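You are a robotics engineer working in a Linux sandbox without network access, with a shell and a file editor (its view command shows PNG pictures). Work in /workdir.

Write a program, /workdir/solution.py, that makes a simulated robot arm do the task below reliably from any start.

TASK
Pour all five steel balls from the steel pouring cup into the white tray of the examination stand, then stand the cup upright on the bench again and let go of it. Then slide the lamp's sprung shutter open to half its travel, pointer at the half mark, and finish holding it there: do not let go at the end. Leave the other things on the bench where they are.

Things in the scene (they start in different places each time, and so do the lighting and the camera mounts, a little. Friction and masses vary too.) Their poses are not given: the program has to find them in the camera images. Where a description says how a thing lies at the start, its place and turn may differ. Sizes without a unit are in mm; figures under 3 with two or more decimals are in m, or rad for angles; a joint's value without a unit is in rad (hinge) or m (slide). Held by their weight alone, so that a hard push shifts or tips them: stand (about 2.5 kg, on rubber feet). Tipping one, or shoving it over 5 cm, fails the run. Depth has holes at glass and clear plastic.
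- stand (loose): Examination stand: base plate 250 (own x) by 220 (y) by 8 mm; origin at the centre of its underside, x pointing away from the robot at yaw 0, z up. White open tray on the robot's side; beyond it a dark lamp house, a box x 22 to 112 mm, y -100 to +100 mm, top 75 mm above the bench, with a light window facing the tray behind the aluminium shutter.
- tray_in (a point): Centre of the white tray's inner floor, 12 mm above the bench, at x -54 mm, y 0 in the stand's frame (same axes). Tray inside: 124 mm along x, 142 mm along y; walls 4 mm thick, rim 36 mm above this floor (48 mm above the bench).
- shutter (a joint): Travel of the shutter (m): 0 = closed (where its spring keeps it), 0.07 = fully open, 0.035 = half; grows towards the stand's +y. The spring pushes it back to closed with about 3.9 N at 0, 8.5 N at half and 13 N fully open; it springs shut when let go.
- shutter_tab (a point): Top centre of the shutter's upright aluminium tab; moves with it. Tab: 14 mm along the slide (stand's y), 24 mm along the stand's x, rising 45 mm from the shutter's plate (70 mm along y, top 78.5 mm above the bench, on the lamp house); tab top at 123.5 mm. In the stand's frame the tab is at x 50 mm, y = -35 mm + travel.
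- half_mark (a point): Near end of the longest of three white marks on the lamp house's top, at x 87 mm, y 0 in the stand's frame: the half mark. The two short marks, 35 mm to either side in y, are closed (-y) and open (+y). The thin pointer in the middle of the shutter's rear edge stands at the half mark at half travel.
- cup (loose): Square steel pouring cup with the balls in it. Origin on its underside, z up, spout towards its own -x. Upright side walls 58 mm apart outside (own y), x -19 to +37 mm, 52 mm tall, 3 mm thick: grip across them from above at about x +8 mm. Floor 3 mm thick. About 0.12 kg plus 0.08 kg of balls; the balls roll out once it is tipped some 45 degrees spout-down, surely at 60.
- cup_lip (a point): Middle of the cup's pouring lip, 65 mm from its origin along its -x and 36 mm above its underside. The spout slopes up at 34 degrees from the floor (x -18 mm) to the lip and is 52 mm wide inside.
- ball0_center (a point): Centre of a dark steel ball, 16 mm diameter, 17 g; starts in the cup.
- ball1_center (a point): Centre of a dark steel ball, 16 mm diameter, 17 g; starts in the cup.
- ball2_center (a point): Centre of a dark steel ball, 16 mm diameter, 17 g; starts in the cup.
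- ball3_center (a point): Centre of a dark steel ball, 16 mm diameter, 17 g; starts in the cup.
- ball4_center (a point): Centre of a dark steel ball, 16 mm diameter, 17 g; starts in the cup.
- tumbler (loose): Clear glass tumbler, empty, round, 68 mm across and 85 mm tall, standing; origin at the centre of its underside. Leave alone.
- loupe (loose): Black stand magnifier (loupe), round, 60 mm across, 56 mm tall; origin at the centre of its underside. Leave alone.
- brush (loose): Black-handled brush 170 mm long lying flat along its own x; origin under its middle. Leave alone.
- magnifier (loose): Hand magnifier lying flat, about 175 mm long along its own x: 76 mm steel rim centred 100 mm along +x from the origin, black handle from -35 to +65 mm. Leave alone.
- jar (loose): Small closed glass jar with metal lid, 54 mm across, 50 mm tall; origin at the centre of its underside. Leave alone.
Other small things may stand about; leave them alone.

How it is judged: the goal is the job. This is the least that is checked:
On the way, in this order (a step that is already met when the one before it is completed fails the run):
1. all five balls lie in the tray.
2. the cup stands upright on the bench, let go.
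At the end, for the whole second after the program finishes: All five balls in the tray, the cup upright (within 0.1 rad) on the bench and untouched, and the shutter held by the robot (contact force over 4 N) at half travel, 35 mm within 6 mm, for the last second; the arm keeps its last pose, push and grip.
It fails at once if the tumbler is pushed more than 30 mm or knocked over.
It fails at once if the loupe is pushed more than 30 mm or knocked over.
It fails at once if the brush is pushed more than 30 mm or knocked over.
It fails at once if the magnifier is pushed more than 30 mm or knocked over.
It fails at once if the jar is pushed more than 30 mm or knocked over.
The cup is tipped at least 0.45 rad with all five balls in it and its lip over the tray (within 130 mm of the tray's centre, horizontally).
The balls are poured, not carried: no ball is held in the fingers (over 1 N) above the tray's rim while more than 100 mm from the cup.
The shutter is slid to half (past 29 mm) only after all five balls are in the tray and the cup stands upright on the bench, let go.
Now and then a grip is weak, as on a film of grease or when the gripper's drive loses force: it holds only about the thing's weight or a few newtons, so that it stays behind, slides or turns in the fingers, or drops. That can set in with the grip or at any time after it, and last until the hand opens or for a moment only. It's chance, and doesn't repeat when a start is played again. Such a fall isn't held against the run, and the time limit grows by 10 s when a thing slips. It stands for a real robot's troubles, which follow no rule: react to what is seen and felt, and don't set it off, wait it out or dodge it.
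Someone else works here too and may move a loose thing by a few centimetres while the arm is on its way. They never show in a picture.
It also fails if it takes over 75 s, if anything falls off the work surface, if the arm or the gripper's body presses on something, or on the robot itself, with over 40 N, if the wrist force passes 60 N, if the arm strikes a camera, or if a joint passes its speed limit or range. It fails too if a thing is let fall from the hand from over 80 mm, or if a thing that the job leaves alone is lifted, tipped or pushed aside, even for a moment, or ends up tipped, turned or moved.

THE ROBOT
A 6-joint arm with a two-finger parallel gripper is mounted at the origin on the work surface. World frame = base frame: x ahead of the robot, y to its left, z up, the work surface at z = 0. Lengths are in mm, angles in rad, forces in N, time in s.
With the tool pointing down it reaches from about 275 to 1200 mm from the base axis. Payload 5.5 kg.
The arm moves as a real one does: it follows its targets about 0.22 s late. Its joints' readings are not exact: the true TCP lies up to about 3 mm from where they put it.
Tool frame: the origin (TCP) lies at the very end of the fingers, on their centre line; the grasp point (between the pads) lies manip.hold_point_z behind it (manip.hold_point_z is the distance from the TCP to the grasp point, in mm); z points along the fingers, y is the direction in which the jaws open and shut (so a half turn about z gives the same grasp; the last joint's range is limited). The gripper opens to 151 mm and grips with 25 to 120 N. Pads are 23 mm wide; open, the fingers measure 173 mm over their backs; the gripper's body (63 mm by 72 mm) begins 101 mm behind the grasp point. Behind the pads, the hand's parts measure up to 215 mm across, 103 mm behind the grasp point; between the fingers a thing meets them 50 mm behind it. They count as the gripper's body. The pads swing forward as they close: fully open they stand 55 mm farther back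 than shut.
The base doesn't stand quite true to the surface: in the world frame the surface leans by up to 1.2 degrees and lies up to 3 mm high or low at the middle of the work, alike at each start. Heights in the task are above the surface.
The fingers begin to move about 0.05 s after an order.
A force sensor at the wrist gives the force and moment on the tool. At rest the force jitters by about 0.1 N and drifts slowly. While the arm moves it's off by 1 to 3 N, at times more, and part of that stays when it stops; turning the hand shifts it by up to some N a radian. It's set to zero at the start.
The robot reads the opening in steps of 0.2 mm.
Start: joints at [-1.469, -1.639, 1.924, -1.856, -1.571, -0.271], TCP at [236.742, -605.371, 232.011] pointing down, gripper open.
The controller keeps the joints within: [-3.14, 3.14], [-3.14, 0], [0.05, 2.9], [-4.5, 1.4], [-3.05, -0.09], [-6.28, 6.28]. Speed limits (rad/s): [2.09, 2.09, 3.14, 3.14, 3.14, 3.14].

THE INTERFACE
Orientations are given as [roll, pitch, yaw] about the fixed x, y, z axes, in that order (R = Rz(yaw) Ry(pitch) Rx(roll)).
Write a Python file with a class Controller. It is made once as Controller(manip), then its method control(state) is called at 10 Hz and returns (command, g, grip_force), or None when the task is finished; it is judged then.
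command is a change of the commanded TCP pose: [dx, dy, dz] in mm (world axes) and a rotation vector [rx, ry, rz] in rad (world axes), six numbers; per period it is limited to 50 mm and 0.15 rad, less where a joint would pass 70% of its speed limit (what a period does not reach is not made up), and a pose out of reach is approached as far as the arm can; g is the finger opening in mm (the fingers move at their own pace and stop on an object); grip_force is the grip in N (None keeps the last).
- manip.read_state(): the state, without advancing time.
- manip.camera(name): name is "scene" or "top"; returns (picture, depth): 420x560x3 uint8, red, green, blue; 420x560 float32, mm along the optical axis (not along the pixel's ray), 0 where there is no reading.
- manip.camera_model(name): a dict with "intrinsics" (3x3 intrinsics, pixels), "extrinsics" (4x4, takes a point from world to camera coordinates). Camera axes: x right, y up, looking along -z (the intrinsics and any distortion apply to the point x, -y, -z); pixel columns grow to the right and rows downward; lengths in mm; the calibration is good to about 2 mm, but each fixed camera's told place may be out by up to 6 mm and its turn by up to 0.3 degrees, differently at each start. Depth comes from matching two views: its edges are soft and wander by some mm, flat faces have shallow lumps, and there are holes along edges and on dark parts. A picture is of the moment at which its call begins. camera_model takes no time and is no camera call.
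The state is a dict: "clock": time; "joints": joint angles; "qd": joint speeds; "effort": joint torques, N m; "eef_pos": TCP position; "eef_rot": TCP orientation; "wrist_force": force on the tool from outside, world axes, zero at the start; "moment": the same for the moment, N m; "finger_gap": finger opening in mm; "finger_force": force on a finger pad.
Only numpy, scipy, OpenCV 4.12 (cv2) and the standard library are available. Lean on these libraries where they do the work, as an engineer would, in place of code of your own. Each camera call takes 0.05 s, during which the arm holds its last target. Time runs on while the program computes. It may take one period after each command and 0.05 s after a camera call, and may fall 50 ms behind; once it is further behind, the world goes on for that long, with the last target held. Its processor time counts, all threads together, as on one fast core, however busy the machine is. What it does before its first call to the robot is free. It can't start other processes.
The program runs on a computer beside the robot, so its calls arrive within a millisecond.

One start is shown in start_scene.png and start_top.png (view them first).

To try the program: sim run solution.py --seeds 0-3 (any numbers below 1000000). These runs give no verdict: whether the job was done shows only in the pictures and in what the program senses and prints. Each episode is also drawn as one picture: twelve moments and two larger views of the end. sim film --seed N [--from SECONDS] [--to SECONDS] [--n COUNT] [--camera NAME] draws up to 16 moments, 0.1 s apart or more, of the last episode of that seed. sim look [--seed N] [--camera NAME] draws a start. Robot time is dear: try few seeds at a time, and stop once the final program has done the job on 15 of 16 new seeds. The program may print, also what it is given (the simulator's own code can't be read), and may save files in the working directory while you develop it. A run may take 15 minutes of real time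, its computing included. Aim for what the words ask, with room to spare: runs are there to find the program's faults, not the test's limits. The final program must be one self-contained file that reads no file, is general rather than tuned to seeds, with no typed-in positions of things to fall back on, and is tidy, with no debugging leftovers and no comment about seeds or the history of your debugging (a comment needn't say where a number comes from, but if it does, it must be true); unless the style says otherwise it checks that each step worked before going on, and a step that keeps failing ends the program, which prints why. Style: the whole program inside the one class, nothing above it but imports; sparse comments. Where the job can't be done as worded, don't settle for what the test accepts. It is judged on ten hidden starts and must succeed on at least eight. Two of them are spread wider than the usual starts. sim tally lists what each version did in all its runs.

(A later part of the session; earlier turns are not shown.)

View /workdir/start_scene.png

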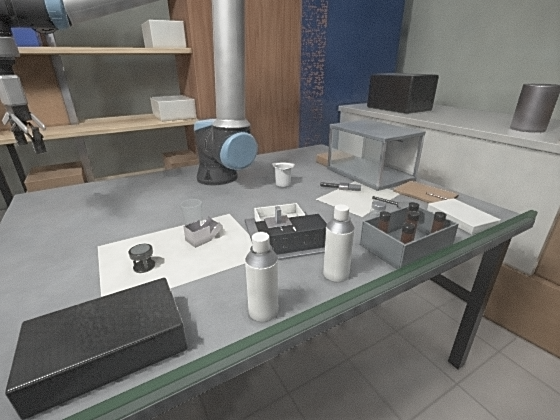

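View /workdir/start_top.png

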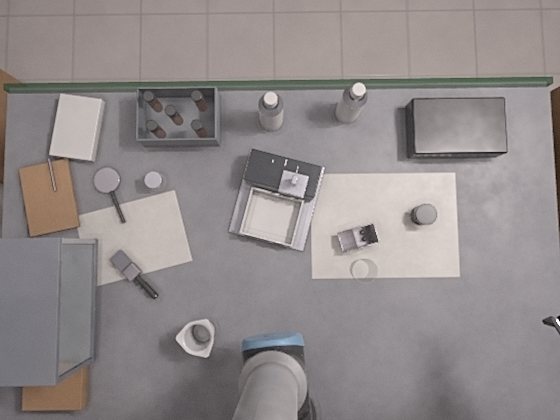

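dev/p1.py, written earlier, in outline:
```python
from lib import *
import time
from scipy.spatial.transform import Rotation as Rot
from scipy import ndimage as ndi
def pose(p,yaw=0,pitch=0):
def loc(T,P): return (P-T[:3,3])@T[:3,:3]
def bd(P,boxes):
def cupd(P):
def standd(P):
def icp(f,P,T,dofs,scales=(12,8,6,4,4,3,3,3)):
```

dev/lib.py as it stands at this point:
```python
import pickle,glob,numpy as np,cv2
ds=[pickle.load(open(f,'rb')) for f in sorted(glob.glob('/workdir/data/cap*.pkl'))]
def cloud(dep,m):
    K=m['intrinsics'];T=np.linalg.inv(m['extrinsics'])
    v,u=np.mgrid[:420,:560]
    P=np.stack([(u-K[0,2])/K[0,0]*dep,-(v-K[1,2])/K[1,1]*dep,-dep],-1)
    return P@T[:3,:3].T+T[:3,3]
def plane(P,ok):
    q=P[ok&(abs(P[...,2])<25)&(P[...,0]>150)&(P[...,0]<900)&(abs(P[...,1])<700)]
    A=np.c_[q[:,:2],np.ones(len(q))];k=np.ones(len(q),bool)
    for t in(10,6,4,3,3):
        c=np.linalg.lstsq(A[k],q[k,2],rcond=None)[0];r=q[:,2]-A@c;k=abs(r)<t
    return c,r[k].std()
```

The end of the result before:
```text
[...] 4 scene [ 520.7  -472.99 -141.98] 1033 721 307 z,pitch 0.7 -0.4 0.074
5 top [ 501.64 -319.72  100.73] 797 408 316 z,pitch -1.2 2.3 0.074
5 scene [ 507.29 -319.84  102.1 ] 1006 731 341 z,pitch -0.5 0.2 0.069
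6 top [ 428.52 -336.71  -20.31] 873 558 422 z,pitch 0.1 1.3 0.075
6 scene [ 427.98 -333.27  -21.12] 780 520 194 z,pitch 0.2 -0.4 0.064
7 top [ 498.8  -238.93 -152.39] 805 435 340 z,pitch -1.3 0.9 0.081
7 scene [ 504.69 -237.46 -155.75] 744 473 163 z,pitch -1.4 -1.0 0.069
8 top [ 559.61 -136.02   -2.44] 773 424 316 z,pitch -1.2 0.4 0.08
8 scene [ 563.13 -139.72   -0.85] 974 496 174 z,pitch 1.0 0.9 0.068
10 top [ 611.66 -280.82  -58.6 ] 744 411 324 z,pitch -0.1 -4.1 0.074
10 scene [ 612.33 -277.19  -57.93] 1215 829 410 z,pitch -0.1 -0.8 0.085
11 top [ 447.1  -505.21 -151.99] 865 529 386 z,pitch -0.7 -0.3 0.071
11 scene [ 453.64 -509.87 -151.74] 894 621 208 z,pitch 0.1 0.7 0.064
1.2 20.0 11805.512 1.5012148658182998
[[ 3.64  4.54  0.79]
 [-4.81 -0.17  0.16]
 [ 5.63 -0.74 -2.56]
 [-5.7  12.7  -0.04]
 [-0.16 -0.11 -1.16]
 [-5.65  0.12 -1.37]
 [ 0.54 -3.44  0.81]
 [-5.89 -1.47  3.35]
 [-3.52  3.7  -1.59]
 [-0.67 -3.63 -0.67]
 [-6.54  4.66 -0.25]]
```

```bash
cd /workdir; cat > dev/p3.py <<'E'
from p1 import *
log,pics,M=pickle.load(open('data/exp1.pkl','rb'))
ims=[]
for st,p in pics[1::3]:
    im,dep=p['scene'];P=cloud(dep,M['scene'])[dep>0]
    R=Rot.from_euler('xyz',st['eef_rot']).as_matrix();Q0=(P-st['eef_pos'])@R
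    for z0,z1 in((-245,-190),(-185,-165),(-400,-330)):
        Q=Q0[(abs(Q0[:,0])<80)&(abs(Q0[:,1])<80)&(Q0[:,2]>z0)&(Q0[:,2]<z1)]
        im=np.full((600,600,3),255,'u1')
        for v in range(-70,71,10):
            cv2.line(im,(300+4*v,0),(300+4*v,600),(200,200,200) if v else (0,0,255));cv2.line(im,(0,300-4*v),(600,300-4*v),(200,200,200) if v else (0,0,255))
        for q in Q: cv2.circle(im,(int(300+4*q[0]),int(300-4*q[1])),1,(0,0,0),-1)
        ims.append(im)
cv2.imwrite('pics/a.png',np.vstack([np.hstack(ims[:3]),np.hstack(ims[3:])]))
# FK
def fk(q):
    d=[180.7,0,0,174.15,119.85,116.55];a=[0,-612.7,-571.55,0,0,0];al=[np.pi/2,0,0,np.pi/2,-np.pi/2,0];T=pose([0,0,0],np.pi)
    for i in range(6):
        X=np.eye(4);X[:3,:3]=Rot.from_euler('x',al[i]).as_matrix();X[0,3]=a[i];T=T@pose([0,0,d[i]],q[i])@X
    return T
print(fk(log[0]['joints']),log[0]['eef_pos'])
gx,gy=np.mgrid[150:950:4.,-750:750:4.]
rr=np.hypot(*np.mgrid[-14:15,-14:15])*4
for i,d in enumerate(ds):
    S=0;each=[]
    for c in('top','scene'):
        dep=d[c][0][1];m=d[c+'_m'];pl,_=plane(cloud(dep,m),dep>0);s=0
        for z,r in((75,31),(45,28),(15,25)):
            Q=np.stack([gx,gy,z+pl[0]*gx+pl[1]*gy+pl[2]],-1)@m['extrinsics'][:3,:3].T+m['extrinsics'][:3,3];K=m['intrinsics']
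            h=cv2.remap((dep==0).astype('f4'),(K[0,2]-K[0,0]*Q[...,0]/Q[...,2]).astype('f4'),(K[1,2]+K[1,1]*Q[...,1]/Q[...,2]).astype('f4'),1)
            a=abs(rr-r)<3;b=abs(rr-r-20)<3;s=s+cv2.filter2D(h,-1,a/a.sum()-b/b.sum())/6
        S=S+s;k=np.unravel_index(s.argmax(),s.shape);each.append((gx[k],gy[k],s[k]))
    k=np.unravel_index(S.argmax(),S.shape);S2=np.where(np.hypot(gx-gx[k],gy-gy[k])>60,S,0);k2=np.unravel_index(S2.argmax(),S.shape)
    print(i,gx[k],gy[k],S[k].round(2),'2nd',gx[k2],gy[k2],S[k2].round(2),np.array(each).ravel())
E
python3 dev/p3.py
```

View /workdir/pics/a.png

```text
[[  -0.93   -0.36   -0.    236.93]
 [  -0.36    0.93    0.   -605.75]
 [   0.      0.     -1.    514.46]
 [   0.      0.      0.      1.  ]] [ 236.74 -605.36  232.  ]
0 490.0 -194.0 0.61 2nd 674.0 506.0 0.4 [ 490.   -190.      0.35  478.   -194.      0.31]
1 546.0 -414.0 0.71 2nd 690.0 498.0 0.39 [ 546.   -414.      0.4   542.   -414.      0.31]
2 506.0 -434.0 0.67 2nd 946.0 18.0 0.33 [ 506.   -434.      0.39  494.   -430.      0.31]
3 486.0 -374.0 0.6 2nd 198.0 562.0 0.32 [ 486.   -370.      0.4   482.   -378.      0.31]
4 642.0 -302.0 0.71 2nd 682.0 514.0 0.44 [ 642.   -302.      0.4   642.   -298.      0.32]
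5 646.0 -482.0 0.65 2nd 946.0 146.0 0.36 [ 646.   -482.      0.38  634.   -482.      0.29]
6 646.0 -234.0 0.68 2nd 946.0 150.0 0.32 [ 646.   -234.      0.38  638.   -230.      0.31]
7 458.0 -466.0 0.69 2nd 946.0 -182.0 0.35 [ 458.   -466.      0.39  454.   -466.      0.31]
8 430.0 -278.0 0.67 2nd 682.0 518.0 0.42 [ 430.   -278.      0.39  426.   -282.      0.31]
9 614.0 -262.0 0.7 2nd 946.0 -170.0 0.33 [ 614.   -262.      0.4   606.   -262.      0.31]
10 522.0 -394.0 0.68 2nd 946.0 150.0 0.35 [ 522.   -398.      0.4   518.   -390.      0.31]
11 406.0 -270.0 0.66 2nd 618.0 482.0 0.4 [ 406.   -266.      0.37  402.   -270.      0.31]
```

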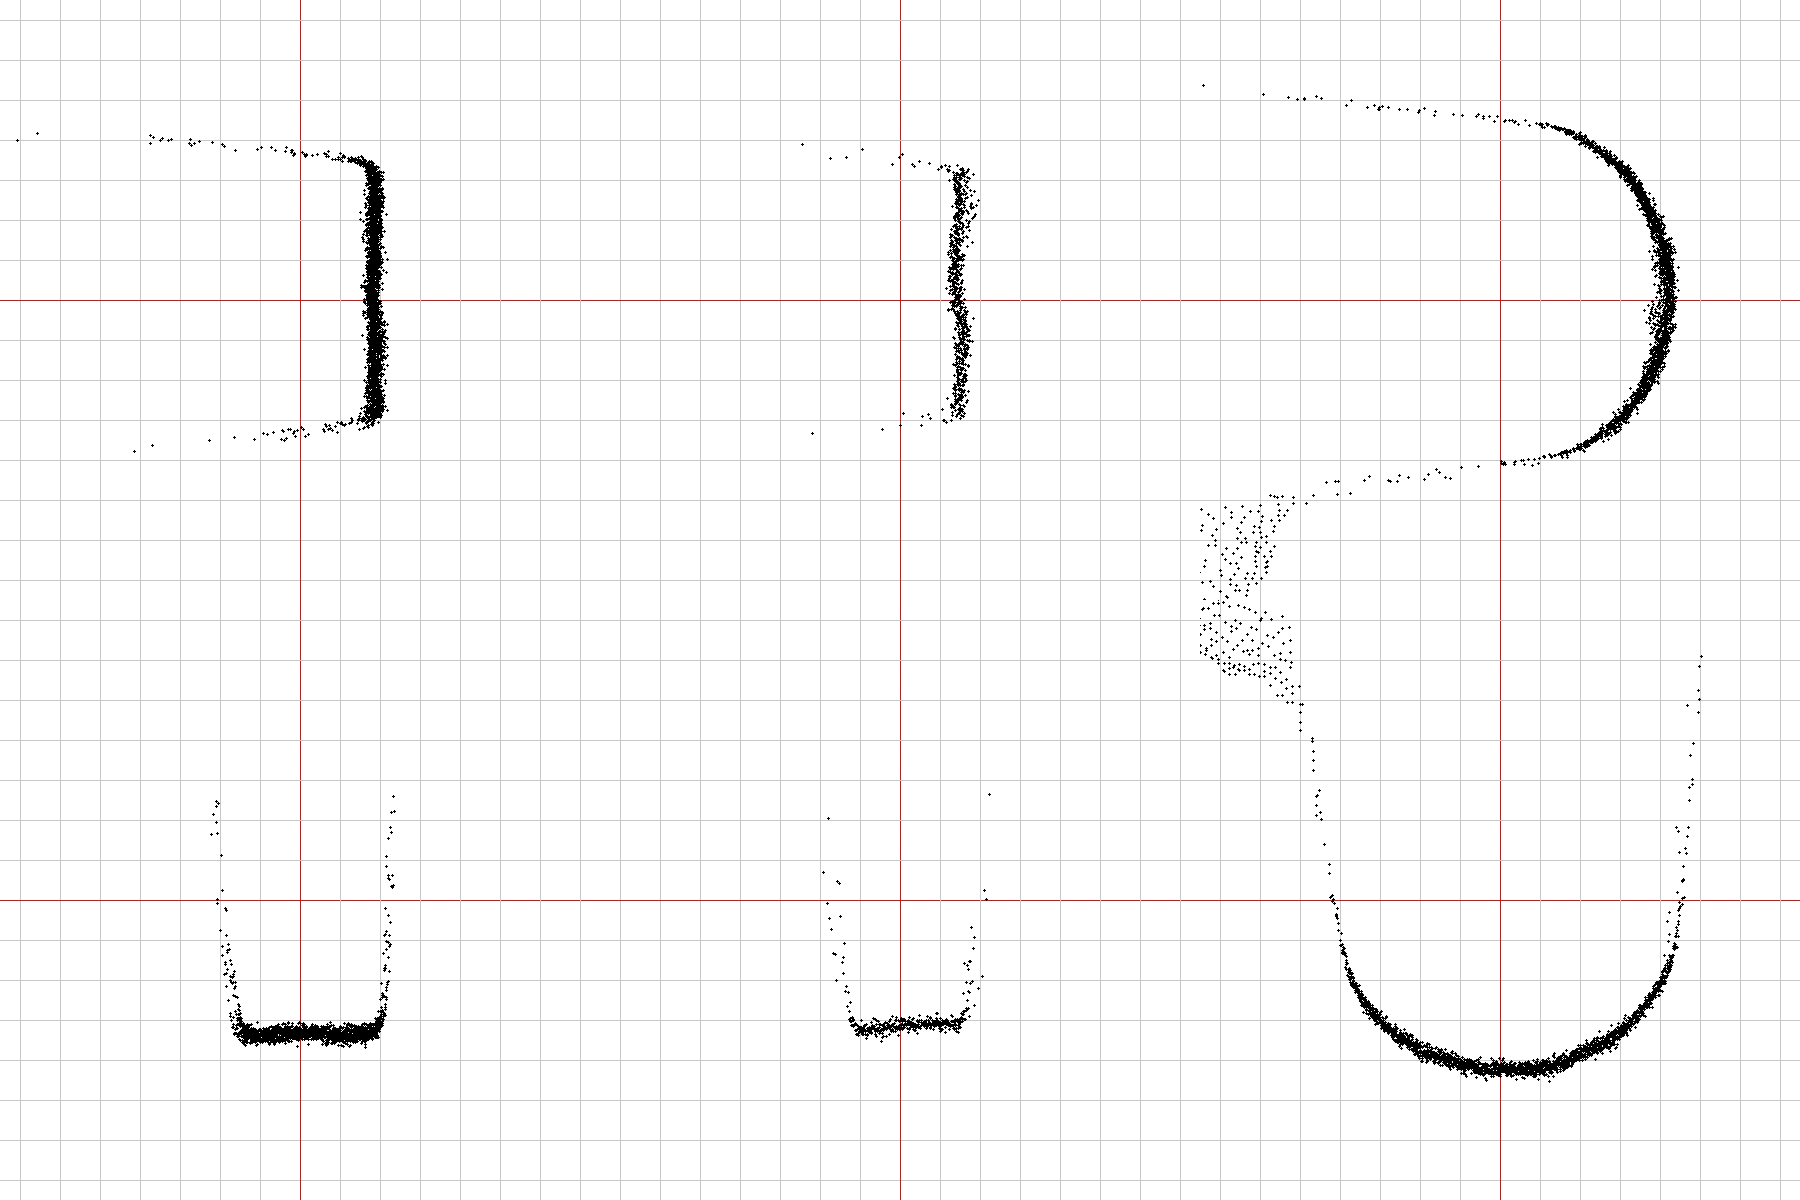

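```bash
cd /workdir; cat > solution.py <<'E'
from itertools import product
from types import SimpleNamespace

import cv2
import numpy as np
from scipy import ndimage, optimize
from scipy.spatial import cKDTree
from scipy.spatial.transform import Rotation


class Controller:
    """Pours the balls into the tray, stands the cup down and holds the shutter half open.

    Poses are 4x4 matrices in the bench frame (z = 0 on the work surface), in mm.
    Shapes are lists of (frame, boxes), each box being (x0, x1, y0, y1, z0, z1).
    The steps are generators that yield one command per control period.
    """

    class Failed(Exception):
        """The job cannot go on."""

    class Upset(Exception):
        """A step went wrong and may be tried again."""

    CUP_WIDTH = 58.0
    LIP = np.array([-65.0, 0.0, 36.0])
    TRAY = np.array([-54.0, 0.0, 12.0])
    TAB_X, TAB_FACE_Y, HALF_TRAVEL = 50.0, -42.0, 35.0
    PAD_HALF_WIDTH = 11.5
    WRIST_RADIUS = 44.7
    POUR_ANGLE = np.radians(66)
    GRIP_FORCE = 80.0
    HOVER = 115.0
    PLANAR, IN_HAND, FREE = [0, 1, 5], [0, 1, 2, 4], [0, 1, 2, 3, 4, 5]

    def __init__(self, manip):
        self.manip = manip
        self.cup_shape = [
            (np.eye(4), [(-19, 37, 26, 29, 0, 52), (-19, 37, -29, -26, 0, 52), (34, 37, -29, 29, 0, 52),
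                         (-19, 37, -29, 29, 0, 3), (6, 34, -22, 22, 0, 10)]),
            (self.pose([-18, 0, 3], pitch=np.radians(34.5)),
             [(-57, 0, -29, 29, -3, 0), (-57, 0, 26, 29, 0, 20), (-57, 0, -29, -26, 0, 20)])]
        self.stand_shape = [(np.eye(4), [
            (-125, 125, -110, 110, 7, 8), (-120, 12, -75, 75, 11, 12),
            (-120, -116, -75, 75, 8, 48), (8, 12, -75, 75, 8, 48),
            (-120, 12, -75, -71, 8, 48), (-120, 12, 71, 75, 8, 48),
            (22, 112, -100, 100, 74, 75), (22, 23, -100, 100, 8, 75), (111, 112, -100, 100, 8, 75),
            (22, 112, -100, -99, 8, 75), (22, 112, 99, 100, 8, 75),
            (16, 84, -70, 0, 75, 78.5), (38, 62, -42, -28, 78, 123.5)])]
        self.grid = np.stack(np.mgrid[150:950:4.0, -760:760:4.0], -1)
        self.bench = np.eye(4)
        self.cams = {}
        self.things = np.empty((0, 3))
        self.stand = self.cup = self.glass = self.in_hand = None
        self.state = self.target = None
        self.opening = 90.0
        self.balls = 0
        self.job = self.run()

    def control(self, state):
        self.state = state
        try:
            return next(self.job), self.opening, self.GRIP_FORCE
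        except StopIteration:
            return None
        except self.Failed as reason:
            print(f"Stopped: {reason}")
            return None

    # ---- the job

    def run(self):
        self.survey()
        yield from self.retry("pouring and standing the cup down", self.empty_cup, 5)
        yield from self.retry("opening the shutter", self.hold_shutter, 3)
        print("Done: five balls in the tray, cup standing, shutter held at half travel.")

    def retry(self, name, step, tries):
        for _ in range(tries):
            try:
                yield from step()
                return
            except self.Upset as reason:
                print(f"{self.state['clock']:.1f} s, {name}: {reason}")
                yield from self.withdraw()
        raise self.Failed(f"{name} went wrong {tries} times")

    def empty_cup(self):
        if self.cup is None:
            yield from self.inspect()
        if self.balls < 5 or not self.cup_stands():
            to_pour = self.cup_stands()
            yield from self.pick_up()
            try:
                yield from self.move(self.raised(self.target, 18), 120)
                self.check_grip()
                if to_pour:
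                    yield from self.pour()
            except self.Upset as reason:
                if self.in_hand is None:
                    raise
                print(f"{self.state['clock']:.1f} s: {reason}; putting the cup down")
            yield from self.put_down()
            yield from self.inspect()
        if not self.cup_stands():
            raise self.Upset("the cup does not stand upright on the bench")
        if self.balls < 5:
            raise self.Upset(f"{self.balls} of 5 balls seen in the tray")

    def pick_up(self):
        for _ in range(5):
            grasp, self.opening = self.plan_grasp()
            planned_for = self.cup
            hover = self.raised(grasp, max(self.HOVER - grasp[2, 3], 90))
            yield from self.move(hover)
            self.look()
            self.align_to_wrist()
            self.update_scene()
            if self.apart(planned_for, self.cup) > 15:
                continue
            grasp, self.opening = self.plan_grasp()
            planned_for = self.cup
            yield from self.move(self.raised(grasp, 48), 200)
            self.look()
            self.update_scene()
            if self.apart(planned_for, self.cup) < 6 and self.clearance(grasp, self.opening) > 2:
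                break
            yield from self.move(self.raised(self.target, hover[2, 3] - self.target[2, 3]))
        else:
            raise self.Upset("the cup does not keep its place")
        yield from self.move(grasp, 70, limit=10)
        self.opening = self.CUP_WIDTH - 16
        yield from self.wait_for_fingers()
        if abs(self.state["finger_gap"] - self.CUP_WIDTH) > 4:
            raise self.Upset(f"the fingers closed to {self.state['finger_gap']:.0f} mm, not on the cup's sides")
        # Closing centres the cup between the pads and squares it to them.
        in_hand = np.linalg.inv(self.tcp()) @ self.cup
        axis = np.array([0, np.sign(in_hand[1, 1]), 0])
        in_hand[:3, :3] = Rotation.align_vectors(axis, in_hand[:3, 1])[0].as_matrix() @ in_hand[:3, :3]
        in_hand[1, 3] = 0
        self.in_hand = in_hand
        self.cup = self.tcp() @ in_hand

    def pour(self):
        yaw = self.pour_yaw()
        yield from self.carry(self.pour_pose(yaw, 0))
        self.check_grip()
        seen_at = self.stand
        self.track_stand()
        if self.apart(seen_at, self.stand) > 8:
            yaw = self.pour_yaw()
            yield from self.carry(self.pour_pose(yaw, 0))
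        yield from self.move_cup(self.pour_pose(yaw, 0), settle=False)

        def tip(start, end):
            return lambda u: self.pour_pose(yaw, start + u * (end - start)) @ np.linalg.inv(self.in_hand)

        yield from self.follow(tip(0, 0.5), 1.1)
        yield from self.follow(tip(0.5, self.POUR_ANGLE), 2.2)
        yield from self.wait(0.9)
        self.check_grip()
        yield from self.follow(tip(self.POUR_ANGLE, 0), 2.0)
        yield from self.settle()

    def put_down(self):
        self.measure_grip()
        spot = self.pose([*self.cup[:2, 3], 0], self.yaw(self.cup))
        if self.cup[2, 3] > 30 or self.over_stand(self.cup):
            spot = self.free_spot(self.yaw(self.cup))
            yield from self.level_cup()
            yield from self.carry(spot)
            yield from self.move_cup(self.raised(spot, 25))
            self.measure_grip()
        for _ in range(3):
            if self.tilt(self.cup) < 0.06:
                break
            yield from self.move_cup(self.raised(spot, 25))
            self.measure_grip()
        if self.cup[2, 3] > 3:
            upright = spot if self.tilt(self.cup) > 0.06 else self.raised(self.cup, -self.cup[2, 3])
            yield from self.move_cup(self.raised(upright, 3.5), 60)
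            if (yield from self.touch(np.array([0, 0, -1.0]), 3.5, 10)) is None:
                print("The bench was not felt under the cup.")
        yield from self.withdraw()

    def level_cup(self):
        """Lifts the cup clear of the tray and turns it upright about the grasp point."""
        lean = self.tilt(self.cup)
        if lean < 0.1:
            return
        yield from self.move(self.raised(self.target, max(0, 125 - self.cup[2, 3])), 150)
        pivot = np.array([8.0, 0, 30])
        level = self.pose((self.target @ self.in_hand @ [*pivot, 1])[:3], self.yaw(self.cup)) @ self.pose(-pivot)
        yield from self.move_cup(level, 150)
        self.measure_grip()

    def withdraw(self):
        """Lets go of whatever is held and rises with the hand upright."""
        if self.opening > 0:
            self.opening = max(self.opening, 76.0)
        if self.in_hand is not None:
            self.cup = self.tcp() @ self.in_hand
        self.in_hand = None
        yield from self.wait_for_fingers()
        up = self.raised(self.target, max(0, 150 - self.target[2, 3]))
        yield from self.move(up, 250, limit=None)
        if up[2, 2] > -0.98:
            yield from self.move(self.downward(up[:3, 3] + [0, 0, 30], self.yaw(up)))

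    def inspect(self):
        """Finds the cup and counts the balls, moving the arm out of the way if need be."""
        if self.over_stand(self.target, 120):
            spot = self.free_spot(0)
            yield from self.move(self.downward([*spot[:2, 3], max(170, self.target[2, 3])], self.yaw(self.target)))
        self.look()
        self.update_scene()
        self.balls = self.count_balls()

    def hold_shutter(self):
        """Pushes the tab with the edge of the shut fingers, measuring the travel from first touch."""
        gap = 12.0
        self.opening = 0.0

        def before_tab(height):
            place = self.stand @ [self.TAB_X, self.TAB_FACE_Y - self.PAD_HALF_WIDTH - gap, height, 1]
            return self.easier_turn(self.downward(place[:3], self.yaw(self.stand) + np.pi / 2))

        for _ in range(4):
            seen_at = self.stand
            yield from self.move(before_tab(150))
            self.look()
            self.align_to_wrist()
            self.track_stand()
            if self.apart(seen_at, self.stand) < 10:
                break
        yield from self.move(before_tab(96), 90, limit=10)
        yield from self.wait(0.2)
        slide, unloaded, start = self.stand[:3, 1], self.force(), self.tcp()[:3, 3]
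        contact = yield from self.touch(slide, 7.0, gap + 12, stop=False)
        if contact is None or (contact - start) @ slide < 2:
            raise self.Upset("the tab was not felt where it was seen")
        goal = self.target.copy()
        goal[:3, 3] = contact + self.HALF_TRAVEL * slide
        try:
            yield from self.move(goal, 30, limit=16)
            yield from self.wait(0.4)
            push = (unloaded - self.force()) @ slide
            if not 5.5 < push < 13:
                raise self.Upset(f"the shutter pushes back with {push:.1f} N, not about 8.5")
            seen_at = self.stand
            self.look()
            self.track_stand()
            if abs((self.stand[:3, 3] - seen_at[:3, 3]) @ slide) > 4:
                raise self.Upset("the stand moved")
        except self.Upset:
            goal[:3, 3] = start
            yield from self.move(goal, 60, limit=None)
            raise

    # ---- planning

    def plan_grasp(self):
        """The deepest, widest grasp across the side walls that keeps clear of the neighbours."""
        cup = self.cup
        if abs(cup[2, 1]) > 0.5:
            raise self.Failed("the cup lies on its side, where its walls cannot be gripped from above")
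        pitch = np.arctan2(-cup[2, 0], cup[2, 2])
        if abs(pitch) > 1.85:
            raise self.Failed("the cup lies upside down")
        lean = 0 if self.cup_stands() else -np.clip(pitch, -0.9, 0.9)
        options = []
        for back, opening, along in product((0, 6, 12, 18), (90, 82, 75), (8, 0, 16)):
            grasp = cup @ self.pose([along, 0, 28], pitch=lean) @ self.downward([0, 0, back - 22], 0)
            room = self.clearance(grasp, opening)
            merit = min(room, 13) - 0.25 * back - 0.25 * (90 - opening) - 0.3 * abs(along - 8)
            options.append((merit, room, grasp, opening))
        _, room, grasp, opening = max(options, key=lambda option: option[0])
        if room < 2:
            raise self.Failed("there is no room for the fingers beside the cup")
        return self.easier_turn(grasp), float(opening)

    def clearance(self, tcp, opening):
        points = self.obstacles()
        points = points[np.linalg.norm(points[:, :2] - tcp[:2, 3], axis=1) < 160]
        return self.distance(self.hand_shape(opening), tcp, points).min(initial=100)

    def obstacles(self):
        """Points on the tops of everything but the cup."""
        points = [self.things]
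        for x0, x1, y0, y1, _, top in self.stand_shape[0][1]:
            face = list(product(np.r_[x0:x1:8, x1], np.r_[y0:y1:8, y1], [top]))
            points.append(self.apply(self.stand, np.array(face)))
        angles = np.linspace(0, 2 * np.pi, 48)
        for radius, top in ((34, 85), (31, 55), (10, 85)):
            points.append(np.c_[radius * np.cos(angles), radius * np.sin(angles), np.full(48, top)] + [*self.glass, 0])
        return np.vstack(points)

    def pour_pose(self, yaw, tip):
        """The cup tipped with its lip near the tray's middle and its heel clear of the rim."""
        height = max(60 - (47 * np.sin(tip) - 36 * np.cos(tip)), 46) + 8 * max(0, 1 - 2 * tip)
        lip = self.apply(self.stand, self.TRAY) + 5 * np.array([np.cos(yaw), np.sin(yaw), 0])
        return self.pose([*lip[:2], height], yaw, -tip) @ self.pose(-self.LIP)

    def pour_yaw(self):
        """Pours along the tray, in a direction that leaves the leaning wrist room."""
        obstacles = cKDTree(self.obstacles())
        options = []
        for side, skew in product((1, -1), (0, 0.2, -0.2)):
            yaw = self.yaw(self.stand) + side * np.pi / 2 + skew
            hands = [self.pour_pose(yaw, tip) @ np.linalg.inv(self.in_hand)
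                     for tip in np.linspace(0, self.POUR_ANGLE, 6)]
            wrists = np.array([self.apply(hand, np.array([0, 0, -400.0])) for hand in hands])
            axis = self.apply(hands[-1], np.outer(np.arange(280, 440, 20), [0, 0, -1.0]))
            room = min(np.hypot(*wrists[:, :2].T).min() - 300, obstacles.query(axis)[0].min() - 80)
            options.append((min(room, 15) + 10 * side - 20 * abs(skew), yaw))
        return max(options)[1]

    def free_spot(self, yaw):
        """A pose for the cup on empty bench, near the tray but off the overhead camera's view of it."""
        cells = self.grid[::3, ::3].reshape(-1, 2)
        tray = self.apply(self.stand, self.TRAY)[:2]
        reach = np.linalg.norm(cells, axis=1)
        cells = cells[(reach > 400) & (reach < 800) & (cells[:, 1] < tray[1] - 220) & self.open_bench[::3, ::3].ravel()]
        if not len(cells):
            raise self.Failed("no free place for the cup")
        room = cKDTree(self.obstacles()[:, :2]).query(cells)[0]
        best = np.argmax(np.minimum(room, 135) - 0.15 * np.linalg.norm(cells - tray, axis=1))
        return self.pose([*cells[best], 0], yaw) @ self.pose([10, 0, 0])

    def over_stand(self, pose, margin=45):
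        x, y, _ = self.local(self.stand, pose[:3, 3])
        return abs(x) < 125 + margin and abs(y) < 110 + margin

    def cup_stands(self):
        return self.tilt(self.cup) < 0.08 and abs(self.cup[2, 3]) < 5 and not self.over_stand(self.cup, 10)

    def easier_turn(self, tcp):
        def cost(option):
            turn = self.wrap(self.yaw(option) - self.yaw(self.target))
            return abs(turn) + 0.4 * abs(self.state["joints"][5] - turn)

        return min((tcp, tcp @ self.pose([0, 0, 0], np.pi)), key=cost)

    def turn_to(self, start, end):
        """The turn about the vertical, taken the long way round if the last joint needs it."""
        turn = self.wrap(end - start)
        joint = self.state["joints"][5] - turn
        return turn + 2 * np.pi * np.sign(joint) if abs(joint) > 4.4 else turn

    @classmethod
    def hand_shape(cls, opening):
        half = opening / 2
        tip = np.sqrt(80 ** 2 - min(half, 76) ** 2) - 80
        return [(np.eye(4), [
            (-12, 12, half, half + 11, tip - 60, tip), (-12, 12, -half - 11, -half, tip - 60, tip),
            (-15, 15, -half - 22, half + 22, tip - 60, tip - 46), (-22, 22, -half - 33, half + 33, -160, tip - 55),
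            (-36, 36, -40, 40, -300, -120)])]

    # ---- motion

    def tcp(self, state=None):
        state = state or self.state
        pose = np.eye(4)
        pose[:3, :3] = Rotation.from_euler("xyz", state["eef_rot"]).as_matrix()
        pose[:3, 3] = state["eef_pos"]
        return np.linalg.inv(self.bench) @ pose

    def force(self):
        return self.state["wrist_force"] @ self.bench[:3, :3]

    def send(self, pose):
        turn = Rotation.from_matrix(pose[:3, :3] @ self.target[:3, :3].T).as_rotvec()
        shift = pose[:3, 3] - self.target[:3, 3]
        self.target = pose
        yield np.r_[self.bench[:3, :3] @ shift, self.bench[:3, :3] @ turn]
        if self.in_hand is not None and self.state["finger_gap"] < self.CUP_WIDTH - 7:
            self.cup, self.in_hand = self.tcp() @ self.in_hand, None
            raise self.Upset("the cup fell from the fingers")

    def wait(self, seconds):
        for _ in range(round(seconds * 10)):
            yield from self.send(self.target)

    def wait_for_fingers(self):
        for period in range(20):
            gap = self.state["finger_gap"]
            yield from self.wait(0.1)
            if abs(self.state["finger_gap"] - gap) < 0.5 and (period >= 2 or abs(gap - self.opening) < 1):
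                return

    def settle(self):
        for _ in range(12):
            yield from self.wait(0.1)
            if self.apart(self.tcp(), self.target) < 0.8:
                return
        self.target = self.tcp()
        raise self.Upset("the arm did not reach its target")

    def follow(self, path, seconds, limit=20):
        """Runs along path(0..1), backing off if the wrist feels more than the limit."""
        unloaded, trail = self.force(), [self.tcp()] * 3
        for u in np.linspace(0, 1, max(2, int(np.ceil(seconds * 10))) + 1)[1:]:
            yield from self.send(path(u * u * (3 - 2 * u)))
            trail.append(self.tcp())
            if limit and np.linalg.norm(self.force() - unloaded) > limit:
                yield from self.send(trail[-2])
                yield from self.send(trail[-3])
                raise self.Upset("the hand met something")

    def move(self, goal, speed=420, limit=20, settle=True):
        start = self.target
        shift = goal[:3, 3] - start[:3, 3]
        turn = Rotation.from_matrix(goal[:3, :3] @ start[:3, :3].T).as_rotvec()

        def path(u):
            pose = self.pose(start[:3, 3] + u * shift)
            pose[:3, :3] = Rotation.from_rotvec(u * turn).as_matrix() @ start[:3, :3]
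            return pose

        length = np.linalg.norm(shift)
        seconds = max(1.5 * length / speed, np.sqrt(length / 200), 1.5 * np.linalg.norm(turn) / 1.1)
        yield from self.follow(path, seconds, limit)
        if settle:
            yield from self.settle()

    def move_cup(self, goal, speed=200, settle=True):
        yield from self.move(goal @ np.linalg.inv(self.in_hand), speed, settle=settle)

    def carry(self, goal):
        """Takes the upright cup to above the goal, just high enough to clear what is on the way."""
        start = self.target @ self.in_hand
        shift = goal[:3, 3] - start[:3, 3]
        turn = self.turn_to(self.yaw(start), self.yaw(goal))

        def path(u, height):
            return self.pose([*(start[:3, 3] + u * shift)[:2], height], self.yaw(start) + u * turn)

        obstacles, height = self.obstacles(), max(goal[2, 3], 30)
        for u in np.linspace(0, 1, 25):
            x, y, z = self.local(path(u, 0), obstacles).T
            under_cup = (x > -90) & (x < 62) & (abs(y) < 62)
            under_knuckles = (abs(x - 8) < 55) & (abs(y) < 95)
            height = max(height, z[under_cup].max(initial=0) + 20, z[under_knuckles].max(initial=0) - 30)
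        height = max(height, start[2, 3])
        if height > start[2, 3] + 1 or self.tilt(start) > 0.01:
            yield from self.move_cup(path(0, height), settle=False)
            yield from self.wait(0.1)
        seconds = 1.5 * max(np.linalg.norm(shift[:2]) / 280, abs(turn) / 1.2, 0.5)
        yield from self.follow(lambda u: path(u, height) @ np.linalg.inv(self.in_hand), seconds)
        yield from self.settle()

    def touch(self, direction, speed, reach, stop=True):
        """Creeps until the wrist feels contact; returns where that began, or None."""
        unloaded = self.force()
        for _ in range(int(reach * 10 / speed)):
            before = self.tcp()[:3, 3]
            yield from self.send(self.pose(direction * speed / 10) @ self.target)
            if (unloaded - self.force()) @ direction > 2.2:
                contact = (before + self.tcp()[:3, 3]) / 2
                if stop:
                    yield from self.send(self.pose(contact - self.target[:3, 3]) @ self.target)
                return contact
        return None

    # ---- cameras

    def survey(self):
        """Levels both cameras on the bench, ties them together on the stand and finds everything."""
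        frames, planes = {}, []
        for name in ("top", "scene"):
            model = self.manip.camera_model(name)
            k, pose = model["intrinsics"], np.linalg.inv(model["extrinsics"])
            frames[name] = self.manip.camera(name)
            depth = frames[name][1]
            v, u = np.indices(depth.shape)
            rays = np.stack([(u - k[0, 2]) / k[0, 0], (k[1, 2] - v) / k[1, 1], -np.ones(depth.shape)], -1)
            plane = self.fit_plane(self.apply(pose, (rays * depth[..., None])[depth > 0][::5]))
            planes.append(plane)
            pose = np.linalg.inv(self.plane_frame(plane)) @ pose
            self.cams[name] = SimpleNamespace(k=k, pose=pose, rays=(rays @ pose[:3, :3].T).astype(np.float32))
        # The surface lies within 3 mm of z = 0 at the middle of the work, which is surer than the cameras.
        plane = np.mean(planes, axis=0)
        plane[2] = 0.5 * np.clip(plane[2], -4, 4)
        self.bench = self.plane_frame(plane)
        self.target = self.tcp()

        self.look(frames)
        self.stand = self.find_stand()
        seen = [self.fit_stand(self.stand, [cam])[0][:3, 3] for cam in self.cams.values()]
        for cam, place in zip(self.cams.values(), seen):
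            cam.pose[:3, 3] += np.mean(seen, axis=0) - place
        self.look(frames)
        top = self.cams["top"]
        bare = self.sample(top, (top.valid & (abs(top.points[..., 2]) < 9)).astype(np.float32), self.grid, 0)
        self.open_bench = cv2.blur(bare, (25, 25)) > 0.4
        self.update_scene()

    @staticmethod
    def fit_plane(points):
        """Slopes and height of the bench about a point in the middle of the reach."""
        x, y, z = points.T
        points = points[(abs(z) < 30) & (x > 150) & (x < 900) & (abs(y) < 700)]
        basis = np.c_[points[:, 0] - 550, points[:, 1], np.ones(len(points))]
        keep = np.ones(len(points), bool)
        for band in (12, 7, 5, 4, 4, 4):
            plane = np.linalg.lstsq(basis[keep], points[keep, 2], rcond=None)[0]
            keep = abs(points[:, 2] - basis @ plane) < band
        return plane

    @classmethod
    def plane_frame(cls, plane):
        return cls.nudge([550, 0, plane[2], plane[1], -plane[0], 0]) @ cls.pose([-550, 0, 0])

    def look(self, frames=None):
        """Takes both pictures and masks the robot out of them."""
        self.state = self.manip.read_state()
        tcp, hand = self.tcp(), self.hand_shape(self.state["finger_gap"])
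        frames = frames or {name: self.manip.camera(name) for name in self.cams}
        for name, cam in self.cams.items():
            cam.picture, cam.depth = frames[name]
            cam.points = cam.rays * cam.depth[..., None] + cam.pose[:3, 3].astype(np.float32)
            seen = cam.depth > 0
            own = seen & (cam.points[..., 2] > 215)
            near = seen & ~own & (abs(cam.points[..., 0] - tcp[0, 3]) < 260) & (abs(cam.points[..., 1] - tcp[1, 3]) < 260)
            near &= cam.points[..., 2] > max(tcp[2, 3] - 30, 8)
            own[near] = self.distance(hand, tcp, cam.points[near]) < 3
            cam.robot = cv2.dilate(own.astype(np.uint8), np.ones((9, 9))) > 0
            cam.valid = seen & ~own

    def align_to_wrist(self):
        """Shifts the cameras so that the round wrist is seen where the joints say it is."""
        cam, tcp = self.cams["scene"], self.tcp()
        points = self.local(tcp, cam.points[(cam.depth > 0) & (cam.points[..., 2] > 250)])
        points = points[(abs(points[:, 2] + 315) < 20) & (np.hypot(*points[:, :2].T) < 62), :2]
        if len(points) < 250 or tcp[2, 2] > -0.98:
            return
        fit = optimize.least_squares(lambda centre: np.hypot(*(points - centre).T) - self.WRIST_RADIUS,
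                                     np.zeros(2), loss="cauchy", f_scale=1.5)
        if np.median(abs(fit.fun)) > 2 or np.linalg.norm(fit.x) > 16:
            return
        shift = -(tcp[:3, :2] @ fit.x) * [1, 1, 0]
        for cam in self.cams.values():
            cam.pose[:3, 3] += shift
            cam.points += shift.astype(np.float32)
        self.things = self.things + shift
        self.stand, self.cup = self.pose(shift) @ self.stand, self.pose(shift) @ self.cup

    @classmethod
    def project(cls, cam, points):
        x, y, z = np.moveaxis(cls.local(cam.pose, points), -1, 0)
        return cam.k[0, 2] - cam.k[0, 0] * x / z, cam.k[1, 2] + cam.k[1, 1] * y / z

    @classmethod
    def sample(cls, cam, image, places, height):
        u, v = cls.project(cam, np.dstack([places, np.full(places.shape[:2], height)]))
        return cv2.remap(image, u.astype(np.float32), v.astype(np.float32), cv2.INTER_LINEAR)

    def cloud(self, centre, radius, low, high, cams=None):
        parts = []
        for cam in cams or self.cams.values():
            points = cam.points[cam.valid & (cam.points[..., 2] > low) & (cam.points[..., 2] < high)]
            parts.append(points[np.hypot(*(points[:, :2] - centre[:2]).T) < radius])
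        return np.vstack(parts)

    def peaks(self, points, window, count):
        """Places on the bench around which the points cover the most area."""
        cells = np.round((points[:, :2] - self.grid[0, 0]) / 4).astype(int)
        cells = cells[((cells >= 0) & (cells < self.grid.shape[:2])).all(1)]
        cover = np.zeros(self.grid.shape[:2], np.float32)
        cover[tuple(cells.T)] = 1
        cover = cv2.GaussianBlur(cover, (0, 0), window / 12)
        best = (cover == ndimage.maximum_filter(cover, window // 4)) & (cover > 0.1)
        return self.grid[best][np.argsort(-cover[best])[:count]]

    # ---- finding things

    def update_scene(self):
        self.track_stand()
        self.find_glass()
        self.find_cup()
        top = self.cams["top"]
        x, y, z = np.moveaxis(top.points, -1, 0)
        raised = cv2.morphologyEx((top.valid & (z > 13)).astype(np.uint8), cv2.MORPH_OPEN, np.ones((2, 2))) > 0
        points = top.points[raised & top.valid & ~top.robot & (x > 100) & (x < 1000)]
        x, y, _ = self.local(self.stand, points).T
        points = points[(abs(x) > 130) | (abs(y) > 115)]
        x, y, _ = self.local(self.cup, points).T
        points = points[(abs(x + 14) > 66) | (abs(y) > 44)]
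        # Soft depth edges make narrow things look lower than they are.
        points = points + [0, 0, 8]
        u, v = np.round(self.project(top, self.things)).astype(int)
        hidden = top.robot[v.clip(0, top.robot.shape[0] - 1), u.clip(0, top.robot.shape[1] - 1)]
        self.things = np.vstack([points, self.things[hidden]])

    def find_glass(self):
        """The tumbler is where a ring of depth holes lines up at every height in both views."""
        radii = 4 * np.hypot(*np.mgrid[-14:15, -14:15])
        score = 0
        for cam, (height, radius) in product(self.cams.values(), ((75, 31), (45, 28), (15, 25))):
            holes = self.sample(cam, (cam.depth == 0).astype(np.float32), self.grid, height)
            wall, around = abs(radii - radius) < 3, abs(radii - radius - 20) < 3
            score = score + cv2.filter2D(holes, -1, wall / wall.sum() - around / around.sum()) / 6
        if self.glass is not None:
            score = score * (np.linalg.norm(self.grid - self.glass, axis=2) < 70)
        if score.max() > 0.25:
            self.glass = self.grid[np.unravel_index(score.argmax(), score.shape)]
        elif self.glass is None:
            raise self.Failed("the tumbler was not found, so it cannot be avoided")

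    def find_stand(self):
        top = [self.cams["top"]]
        fits = []
        for place in self.peaks(self.cloud(np.zeros(2), 1100, 68, 84, top), 110, 8):
            points = self.cloud(place, 230, 17, 130, top)[::12]
            for yaw in (-0.5, 0, 0.5):
                start = self.pose([*place, 0], yaw) @ self.pose([-67, 0, 0])
                fits.append(self.register(self.stand_shape, start, points, self.PLANAR, (25, 20, 15, 10, 8, 6, 4, 4)))
        if not fits:
            raise self.Failed("the stand was not found")
        return max(fits, key=lambda fit: fit[1])[0]

    def fit_stand(self, start, cams=None):
        points = self.cloud(start[:3, 3], 200, 17, 130, cams)[::3]
        return self.register(self.stand_shape, start, points, self.PLANAR, (15, 10, 6, 4, 3, 3, 3))

    def track_stand(self):
        stand, support = self.fit_stand(self.stand)
        if self.apart(stand, self.stand) > 3:
            starts = [self.stand @ self.pose([x, y, 0]) for x, y in product((-30, 30), repeat=2)]
            stand = max([self.fit_stand(start) for start in [stand] + starts], key=lambda fit: fit[1])[0]
            stand, support = self.fit_stand(stand)
        if support < 350:
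            raise self.Failed("the stand is not in sight")
        self.stand = stand

    def find_cup(self):
        """Looks for the cup where it was, then upright anywhere near, then fallen."""
        last = self.cup
        if last is not None:
            dofs = self.PLANAR if self.cup_stands() else self.FREE
            start = self.pose([*last[:2, 3], 0], self.yaw(last)) if self.cup_stands() else last
            cup, match = self.refine_cup(start, dofs)
            if match > 0.85 and self.apart(cup, last) < 10:
                self.cup = cup
                return
        centre, radius = (np.zeros(2), 1000) if last is None else (last[:2, 3], 220)
        points = self.loose_points(centre, radius, 62)
        fits = []
        for place in self.peaks(points, 60, 24 if last is None else 5):
            near = points[np.hypot(*(points[:, :2] - place).T) < 85]
            starts = [self.pose([*place, 0], yaw) @ self.pose([14, 0, 0]) for yaw in np.arange(8) * np.pi / 4]
            fits += self.best_cups(starts, near, self.PLANAR, 3)
        cup, match = self.choose_cup(fits, self.PLANAR)
        if match < 0.85 and last is not None:
            points = self.loose_points(centre, radius, 130)
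            for place in self.peaks(points, 60, 3):
                near = points[np.hypot(*(points[:, :2] - place).T) < 85]
                middle = [*place, np.median(near[:, 2])]
                starts = [self.pose(middle, self.yaw(last) + turn, pitch) @ self.pose([10, 0, -25])
                          for turn, pitch in product(np.arange(8) * np.pi / 4, (0, -0.7, 0.7, -1.5, 1.5, np.pi))]
                fits += self.best_cups(starts, near, self.FREE, 6)
            cup, match = self.choose_cup(fits, self.FREE)
        if match < 0.7:
            raise self.Failed("the cup was not found in a pose in which it can be gripped")
        self.cup = cup

    def loose_points(self, centre, radius, high):
        points = self.cloud(centre, radius, 12, high)
        near = np.hypot(*(points[:, :2] - self.stand[:2, 3]).T) < 180
        near[near] = self.distance(self.stand_shape, self.stand, points[near]) < 8
        return points[~near]

    def best_cups(self, starts, points, dofs, count):
        """Registers each start to the points; returns the best few with their gain in the depth images."""
        points = points[::len(points) // 200 + 1]
        fits = [self.register(self.cup_shape, start, points, dofs, (20, 14, 10, 7, 5, 4, 4)) for start in starts]
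        cups = []
        for cup, _ in sorted(fits, key=lambda fit: -fit[1]):
            if len(cups) < count and all(self.apart(cup, other) > 8 for other in cups):
                cups.append(cup)
        views = self.views(cups[0])
        return [(cup, self.gain(views, cup)) for cup in cups]

    def choose_cup(self, fits, dofs):
        fits = [self.refine_cup(cup, dofs) for cup, _ in sorted(fits, key=lambda fit: -fit[1])[:3]]
        return max(fits, key=lambda fit: fit[1] * self.gain(self.views(fit[0]), fit[0]), default=(None, 0))

    def measure_grip(self):
        """Sees how the cup sits in the fingers; returns how far it has shifted."""
        self.look()
        expected = self.tcp() @ self.in_hand
        cup, match = self.refine_cup(expected, self.IN_HAND)
        if match < 0.85 or self.apart(cup, expected) > 6:
            pivot = self.pose([8, 0, 35])
            starts = [self.raised(expected @ pivot @ self.pose([0, 0, 0], pitch=pitch) @ np.linalg.inv(pivot), -drop)
                      for pitch, drop in product((0, -0.4, 0.4, -0.8, 0.8, -1.2, 1.2), (0, 18))]
            points = self.loose_points(expected[:3, 3], 110, expected[2, 3] + 90)
            points = points[abs(self.local(expected, points)[:, 1]) < 36]
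            fits = [(cup, np.inf)] + self.best_cups(starts, points, self.IN_HAND, 4)
            cup, match = self.choose_cup(fits, self.IN_HAND)
        if match < 0.6:
            self.cup = expected
            print("The cup cannot be made out in the hand; going by the fingers.")
            return 0.0
        # The pads keep the cup centred, so a sideways offset is the cameras' error.
        cup = cup @ self.pose([0, -self.local(expected, cup[:3, 3])[1], 0])
        shift = self.apart(cup, expected)
        if shift > 5:
            self.in_hand = np.linalg.inv(self.tcp()) @ cup
        self.cup = self.tcp() @ self.in_hand
        return shift

    def check_grip(self):
        shift = self.measure_grip()
        if shift > 10:
            raise self.Upset(f"the cup slipped by {shift:.0f} mm")

    def count_balls(self):
        """Counts by the dark area on the tray's white floor."""
        return 5

    # ---- model fitting

    def views(self, cup):
        """Each camera's patch around the cup, with the depth it would have without the cup."""
        middle = self.apply(cup, np.array([-14.0, 0, 26]))
        views = []
        for cam in self.cams.values():
            u, v = np.round(self.project(cam, middle)).astype(int)
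            size = int(-78 * cam.k[0, 0] / self.local(cam.pose, middle)[2])
            patch = np.s_[max(v - size, 0):max(v + size, 0), max(u - size, 0):max(u + size, 0)]
            depth, valid, rays, origin = cam.depth[patch], cam.valid[patch], cam.rays[patch], cam.pose[:3, 3]
            if valid.sum() < 50:
                continue
            behind = np.minimum(-origin[2] / np.minimum(rays[..., 2], -0.05),
                                self.render(self.stand_shape, self.stand, origin, rays)).astype(np.float32)
            kernel = np.ones((3, 3))
            step = cv2.dilate(depth, kernel) - cv2.erode(np.where(depth > 0, depth, np.float32(1e4)), kernel)
            views.append(SimpleNamespace(origin=origin, rays=rays, behind=behind, valid=valid,
                                         depth=depth[valid], noise=3 + 0.2 * step[valid]))
        return views

    def residuals(self, views, cup):
        parts = [np.empty(0)]
        for view in views:
            depth = view.behind
            if cup is not None:
                depth = np.minimum(depth, self.render(self.cup_shape, cup, view.origin, view.rays))
            parts.append((cv2.GaussianBlur(depth, (0, 0), 1.35)[view.valid] - view.depth) / view.noise)
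        return np.concatenate(parts)

    def gain(self, views, cup):
        """How many more pixels are explained with the cup than without."""
        without, with_cup = self.residuals(views, None), self.residuals(views, cup)
        return np.sum(4 / (4 + with_cup ** 2) - 4 / (4 + without ** 2))

    def refine_cup(self, cup, dofs):
        """Fits the rendered cup to the depth images; returns it and the share of its pixels that agree."""
        views = self.views(cup)
        steps = np.eye(6)[dofs] * [1, 1, 1, 1 / 40, 1 / 40, 1 / 40]
        for iteration in range(6):
            error = self.residuals(views, cup)
            if iteration % 3 == 0:
                slope = np.array([self.residuals(views, cup @ self.nudge(1.5 * step))
                                  - self.residuals(views, cup @ self.nudge(-1.5 * step)) for step in steps]) / 3
            weighted = slope / (1 + error ** 2 / 4) ** 2
            change = np.linalg.solve(weighted @ slope.T + np.eye(len(dofs)), weighted @ error)
            cup = cup @ self.nudge(-1.4 * change @ steps)
        error = self.residuals(views, cup)
        covered = (self.residuals(views, None) - error > 3) & (error < 8)
        return cup, np.sum(covered & (abs(error) < 2.5)) / max(covered.sum(), 150)

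    @classmethod
    def register(cls, shape, pose, points, dofs, scales):
        """Iterative closest points; returns the pose and how many points lie on the shape."""
        for scale in scales:
            local = cls.local(pose, points)
            offset = cls.offsets(shape, local)
            length = np.linalg.norm(offset, axis=1)
            normal = offset / (length[:, None] + 1e-9)
            slope = np.c_[normal, np.cross(local, normal) / 40][:, dofs].T
            weighted = slope / (1 + (length / scale) ** 2) ** 2
            change = np.zeros(6)
            change[dofs] = np.linalg.solve(weighted @ slope.T + np.eye(len(dofs)), weighted @ length)
            pose = pose @ cls.nudge(change * [1, 1, 1, 1 / 40, 1 / 40, 1 / 40])
        return pose, np.exp(-(cls.distance(shape, pose, points) / 4) ** 2).sum()

    @classmethod
    def offsets(cls, shape, points):
        """Vectors from the nearest point of the shape to each point."""
        options = []
        for frame, boxes in shape:
            boxes, local = np.array(boxes, float)[:, None], cls.local(frame, points)
            options.append((local - np.clip(local, boxes[..., 0::2], boxes[..., 1::2])) @ frame[:3, :3].T)
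        options = np.concatenate(options)
        return options[np.einsum("bpi,bpi->bp", options, options).argmin(0), np.arange(len(points))]

    @classmethod
    def distance(cls, shape, pose, points):
        return np.linalg.norm(cls.offsets(shape, cls.local(pose, points)), axis=1)

    @classmethod
    def render(cls, shape, pose, origin, rays):
        depth = np.full(rays.shape[:2], np.inf, np.float32)
        for frame, boxes in shape:
            frame = pose @ frame
            inverse = (1 / (frame[:3, :3].T @ rays.reshape(-1, 3).T + 1e-9)).astype(np.float32)
            sides = (np.reshape(boxes, (-1, 3, 2)) - cls.local(frame, origin)[:, None]).astype(np.float32)
            low, high = sides[..., :1] * inverse, sides[..., 1:] * inverse
            enter, leave = np.minimum(low, high).max(1), np.maximum(low, high).min(1)
            depth = np.minimum(depth, np.where(enter < leave, enter, np.inf).min(0).reshape(depth.shape))
        return depth

    # ---- poses

    @staticmethod
    def pose(position, yaw=0.0, pitch=0.0, roll=0.0):
        pose = np.eye(4)
        pose[:3, :3] = Rotation.from_euler("xyz", [roll, pitch, yaw]).as_matrix()
        pose[:3, 3] = position
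        return pose

    @classmethod
    def downward(cls, position, yaw):
        return cls.pose(position, yaw, roll=np.pi)

    @staticmethod
    def nudge(change):
        pose = np.eye(4)
        pose[:3, :3] = cv2.Rodrigues(np.array(change[3:], float))[0]
        pose[:3, 3] = change[:3]
        return pose

    @classmethod
    def raised(cls, pose, height):
        return cls.pose([0, 0, height]) @ pose

    @staticmethod
    def apply(pose, points):
        return points @ pose[:3, :3].T + pose[:3, 3]

    @staticmethod
    def local(pose, points):
        return (points - pose[:3, 3]) @ pose[:3, :3]

    @staticmethod
    def yaw(pose):
        """Heading taken from the y axis, which pitching leaves alone."""
        return np.arctan2(-pose[0, 1], pose[1, 1])

    @staticmethod
    def tilt(pose):
        return np.arccos(np.clip(pose[2, 2], -1, 1))

    @staticmethod
    def wrap(angle):
        return (angle + np.pi) % (2 * np.pi) - np.pi

    @staticmethod
    def apart(a, b):
        """Distance between two poses, a turn counting as its arc at 60 mm."""
        angle = Rotation.from_matrix(a[:3, :3].T @ b[:3, :3]).magnitude()
        return np.hypot(np.linalg.norm(a[:3, 3] - b[:3, 3]), 60 * angle)
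E
sed -i 's/^    @classmethod\n    def hand_shape(cls/XX/' solution.py
cat > dev/off.py <<'E'
import sys,time;sys.path.insert(0,'/workdir')
from lib import *
from solution import Controller
np.set_printoptions(precision=2,suppress=True,linewidth=200)
class M:
    def __init__(s,d):s.d=d
    def camera(s,n):return s.d[n][0]
    def camera_model(s,n):return s.d[n+'_m']
    def read_state(s):return s.d['state']
for i,d in enumerate(ds):
    c=Controller(M(d));c.state=d['state'];t=time.time();c.survey();t=time.time()-t
    g,o=c.plan_grasp();c.in_hand=np.linalg.inv(g)@c.cup
    print(i,round(t,2),'stand',c.stand[:2,3],round(c.yaw(c.stand),2),'cup',c.cup[:2,3],round(np.degrees(c.yaw(c.cup))),c.refine_cup(c.cup,c.PLANAR)[1].round(2),'glass',c.glass,'grasp',c.local(c.cup,g[:3,3]),o,c.clearance(g,o).round(),'spot',c.free_spot(1.57)[:2,3],round(c.pour_yaw(),2))
E
OMP_NUM_THREADS=1 python3 dev/off.py
```

```text
0 0.47 stand [556.56  -5.85] -0.27 cup [ 562.83 -340.01] -9 0.99 glass [ 486. -192.] grasp [ 8. -0. 18.] 90.0 12.0 spot [ 318.01 -234.  ] 1.3
1 0.39 stand [556.67 210.5 ] -0.23 cup [ 509.36 -309.61] -67 0.98 glass [ 546. -412.] grasp [ 8. -0. 12.] 90.0 13.0 spot [450.01  -6.  ] 1.34
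2 0.38 stand [481.33  96.47] -0.24 cup [ 546.68 -329.16] -154 0.98 glass [ 506. -432.] grasp [ 8. -0. 24.] 90.0 14.0 spot [ 390.01 -114.  ] 1.33
3 0.45 stand [513.39  40.51] 0.25 cup [ 516.81 -150.49] -3 0.98 glass [ 490. -376.] grasp [ 8. -0.  6.] 90.0 24.0 spot [ 342.01 -198.  ] 1.82
4 0.4 stand [604.19 118.43] 0.05 cup [ 520.18 -473.98] -142 0.95 glass [ 642. -300.] grasp [ 8.  0. 24.] 90.0 17.0 spot [ 546.01 -126.  ] 1.62
5 0.4 stand [474.16  18.97] -0.08 cup [ 504.24 -320.22] 102 0.98 glass [ 646. -480.] grasp [8. 0. 6.] 90.0 35.0 spot [ 294.01 -270.  ] 1.49
6 0.4 stand [562.02  85.4 ] -0.15 cup [ 428.12 -335.01] -21 0.99 glass [ 646. -232.] grasp [ 8.  0. 18.] 90.0 14.0 spot [ 546.01 -126.  ] 1.42
7 0.4 stand [589.45 147.96] 0.16 cup [ 501.6  -238.01] -155 0.99 glass [ 458. -468.] grasp [ 8. -0. 18.] 90.0 13.0 spot [594.01 -90.  ] 1.74
8 0.41 stand [524.69 193.16] -0.11 cup [ 560.98 -137.99] -1 0.96 glass [ 430. -280.] grasp [8. 0. 6.] 90.0 100.0 spot [402.01 -30.  ] 1.46
Traceback (most recent call last):
  File "/workdir/dev/off.py", line 11, in <module>
    c=Controller(M(d));c.state=d['state'];t=time.time();c.survey();t=time.time()-t
                                                        ~~~~~~~~^^
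  File "/workdir/solution.py", line 496, in survey
    self.update_scene()
    ~~~~~~~~~~~~~~~~~^^
  File "/workdir/solution.py", line 580, in update_scene
    self.find_cup()
    ~~~~~~~~~~~~~^^
  File "/workdir/solution.py", line 664, in find_cup
    raise self.Failed("the cup was not found in a pose in which it can be gripped")
solution.Controller.Failed: the cup was not found in a pose in which it can be gripped
```

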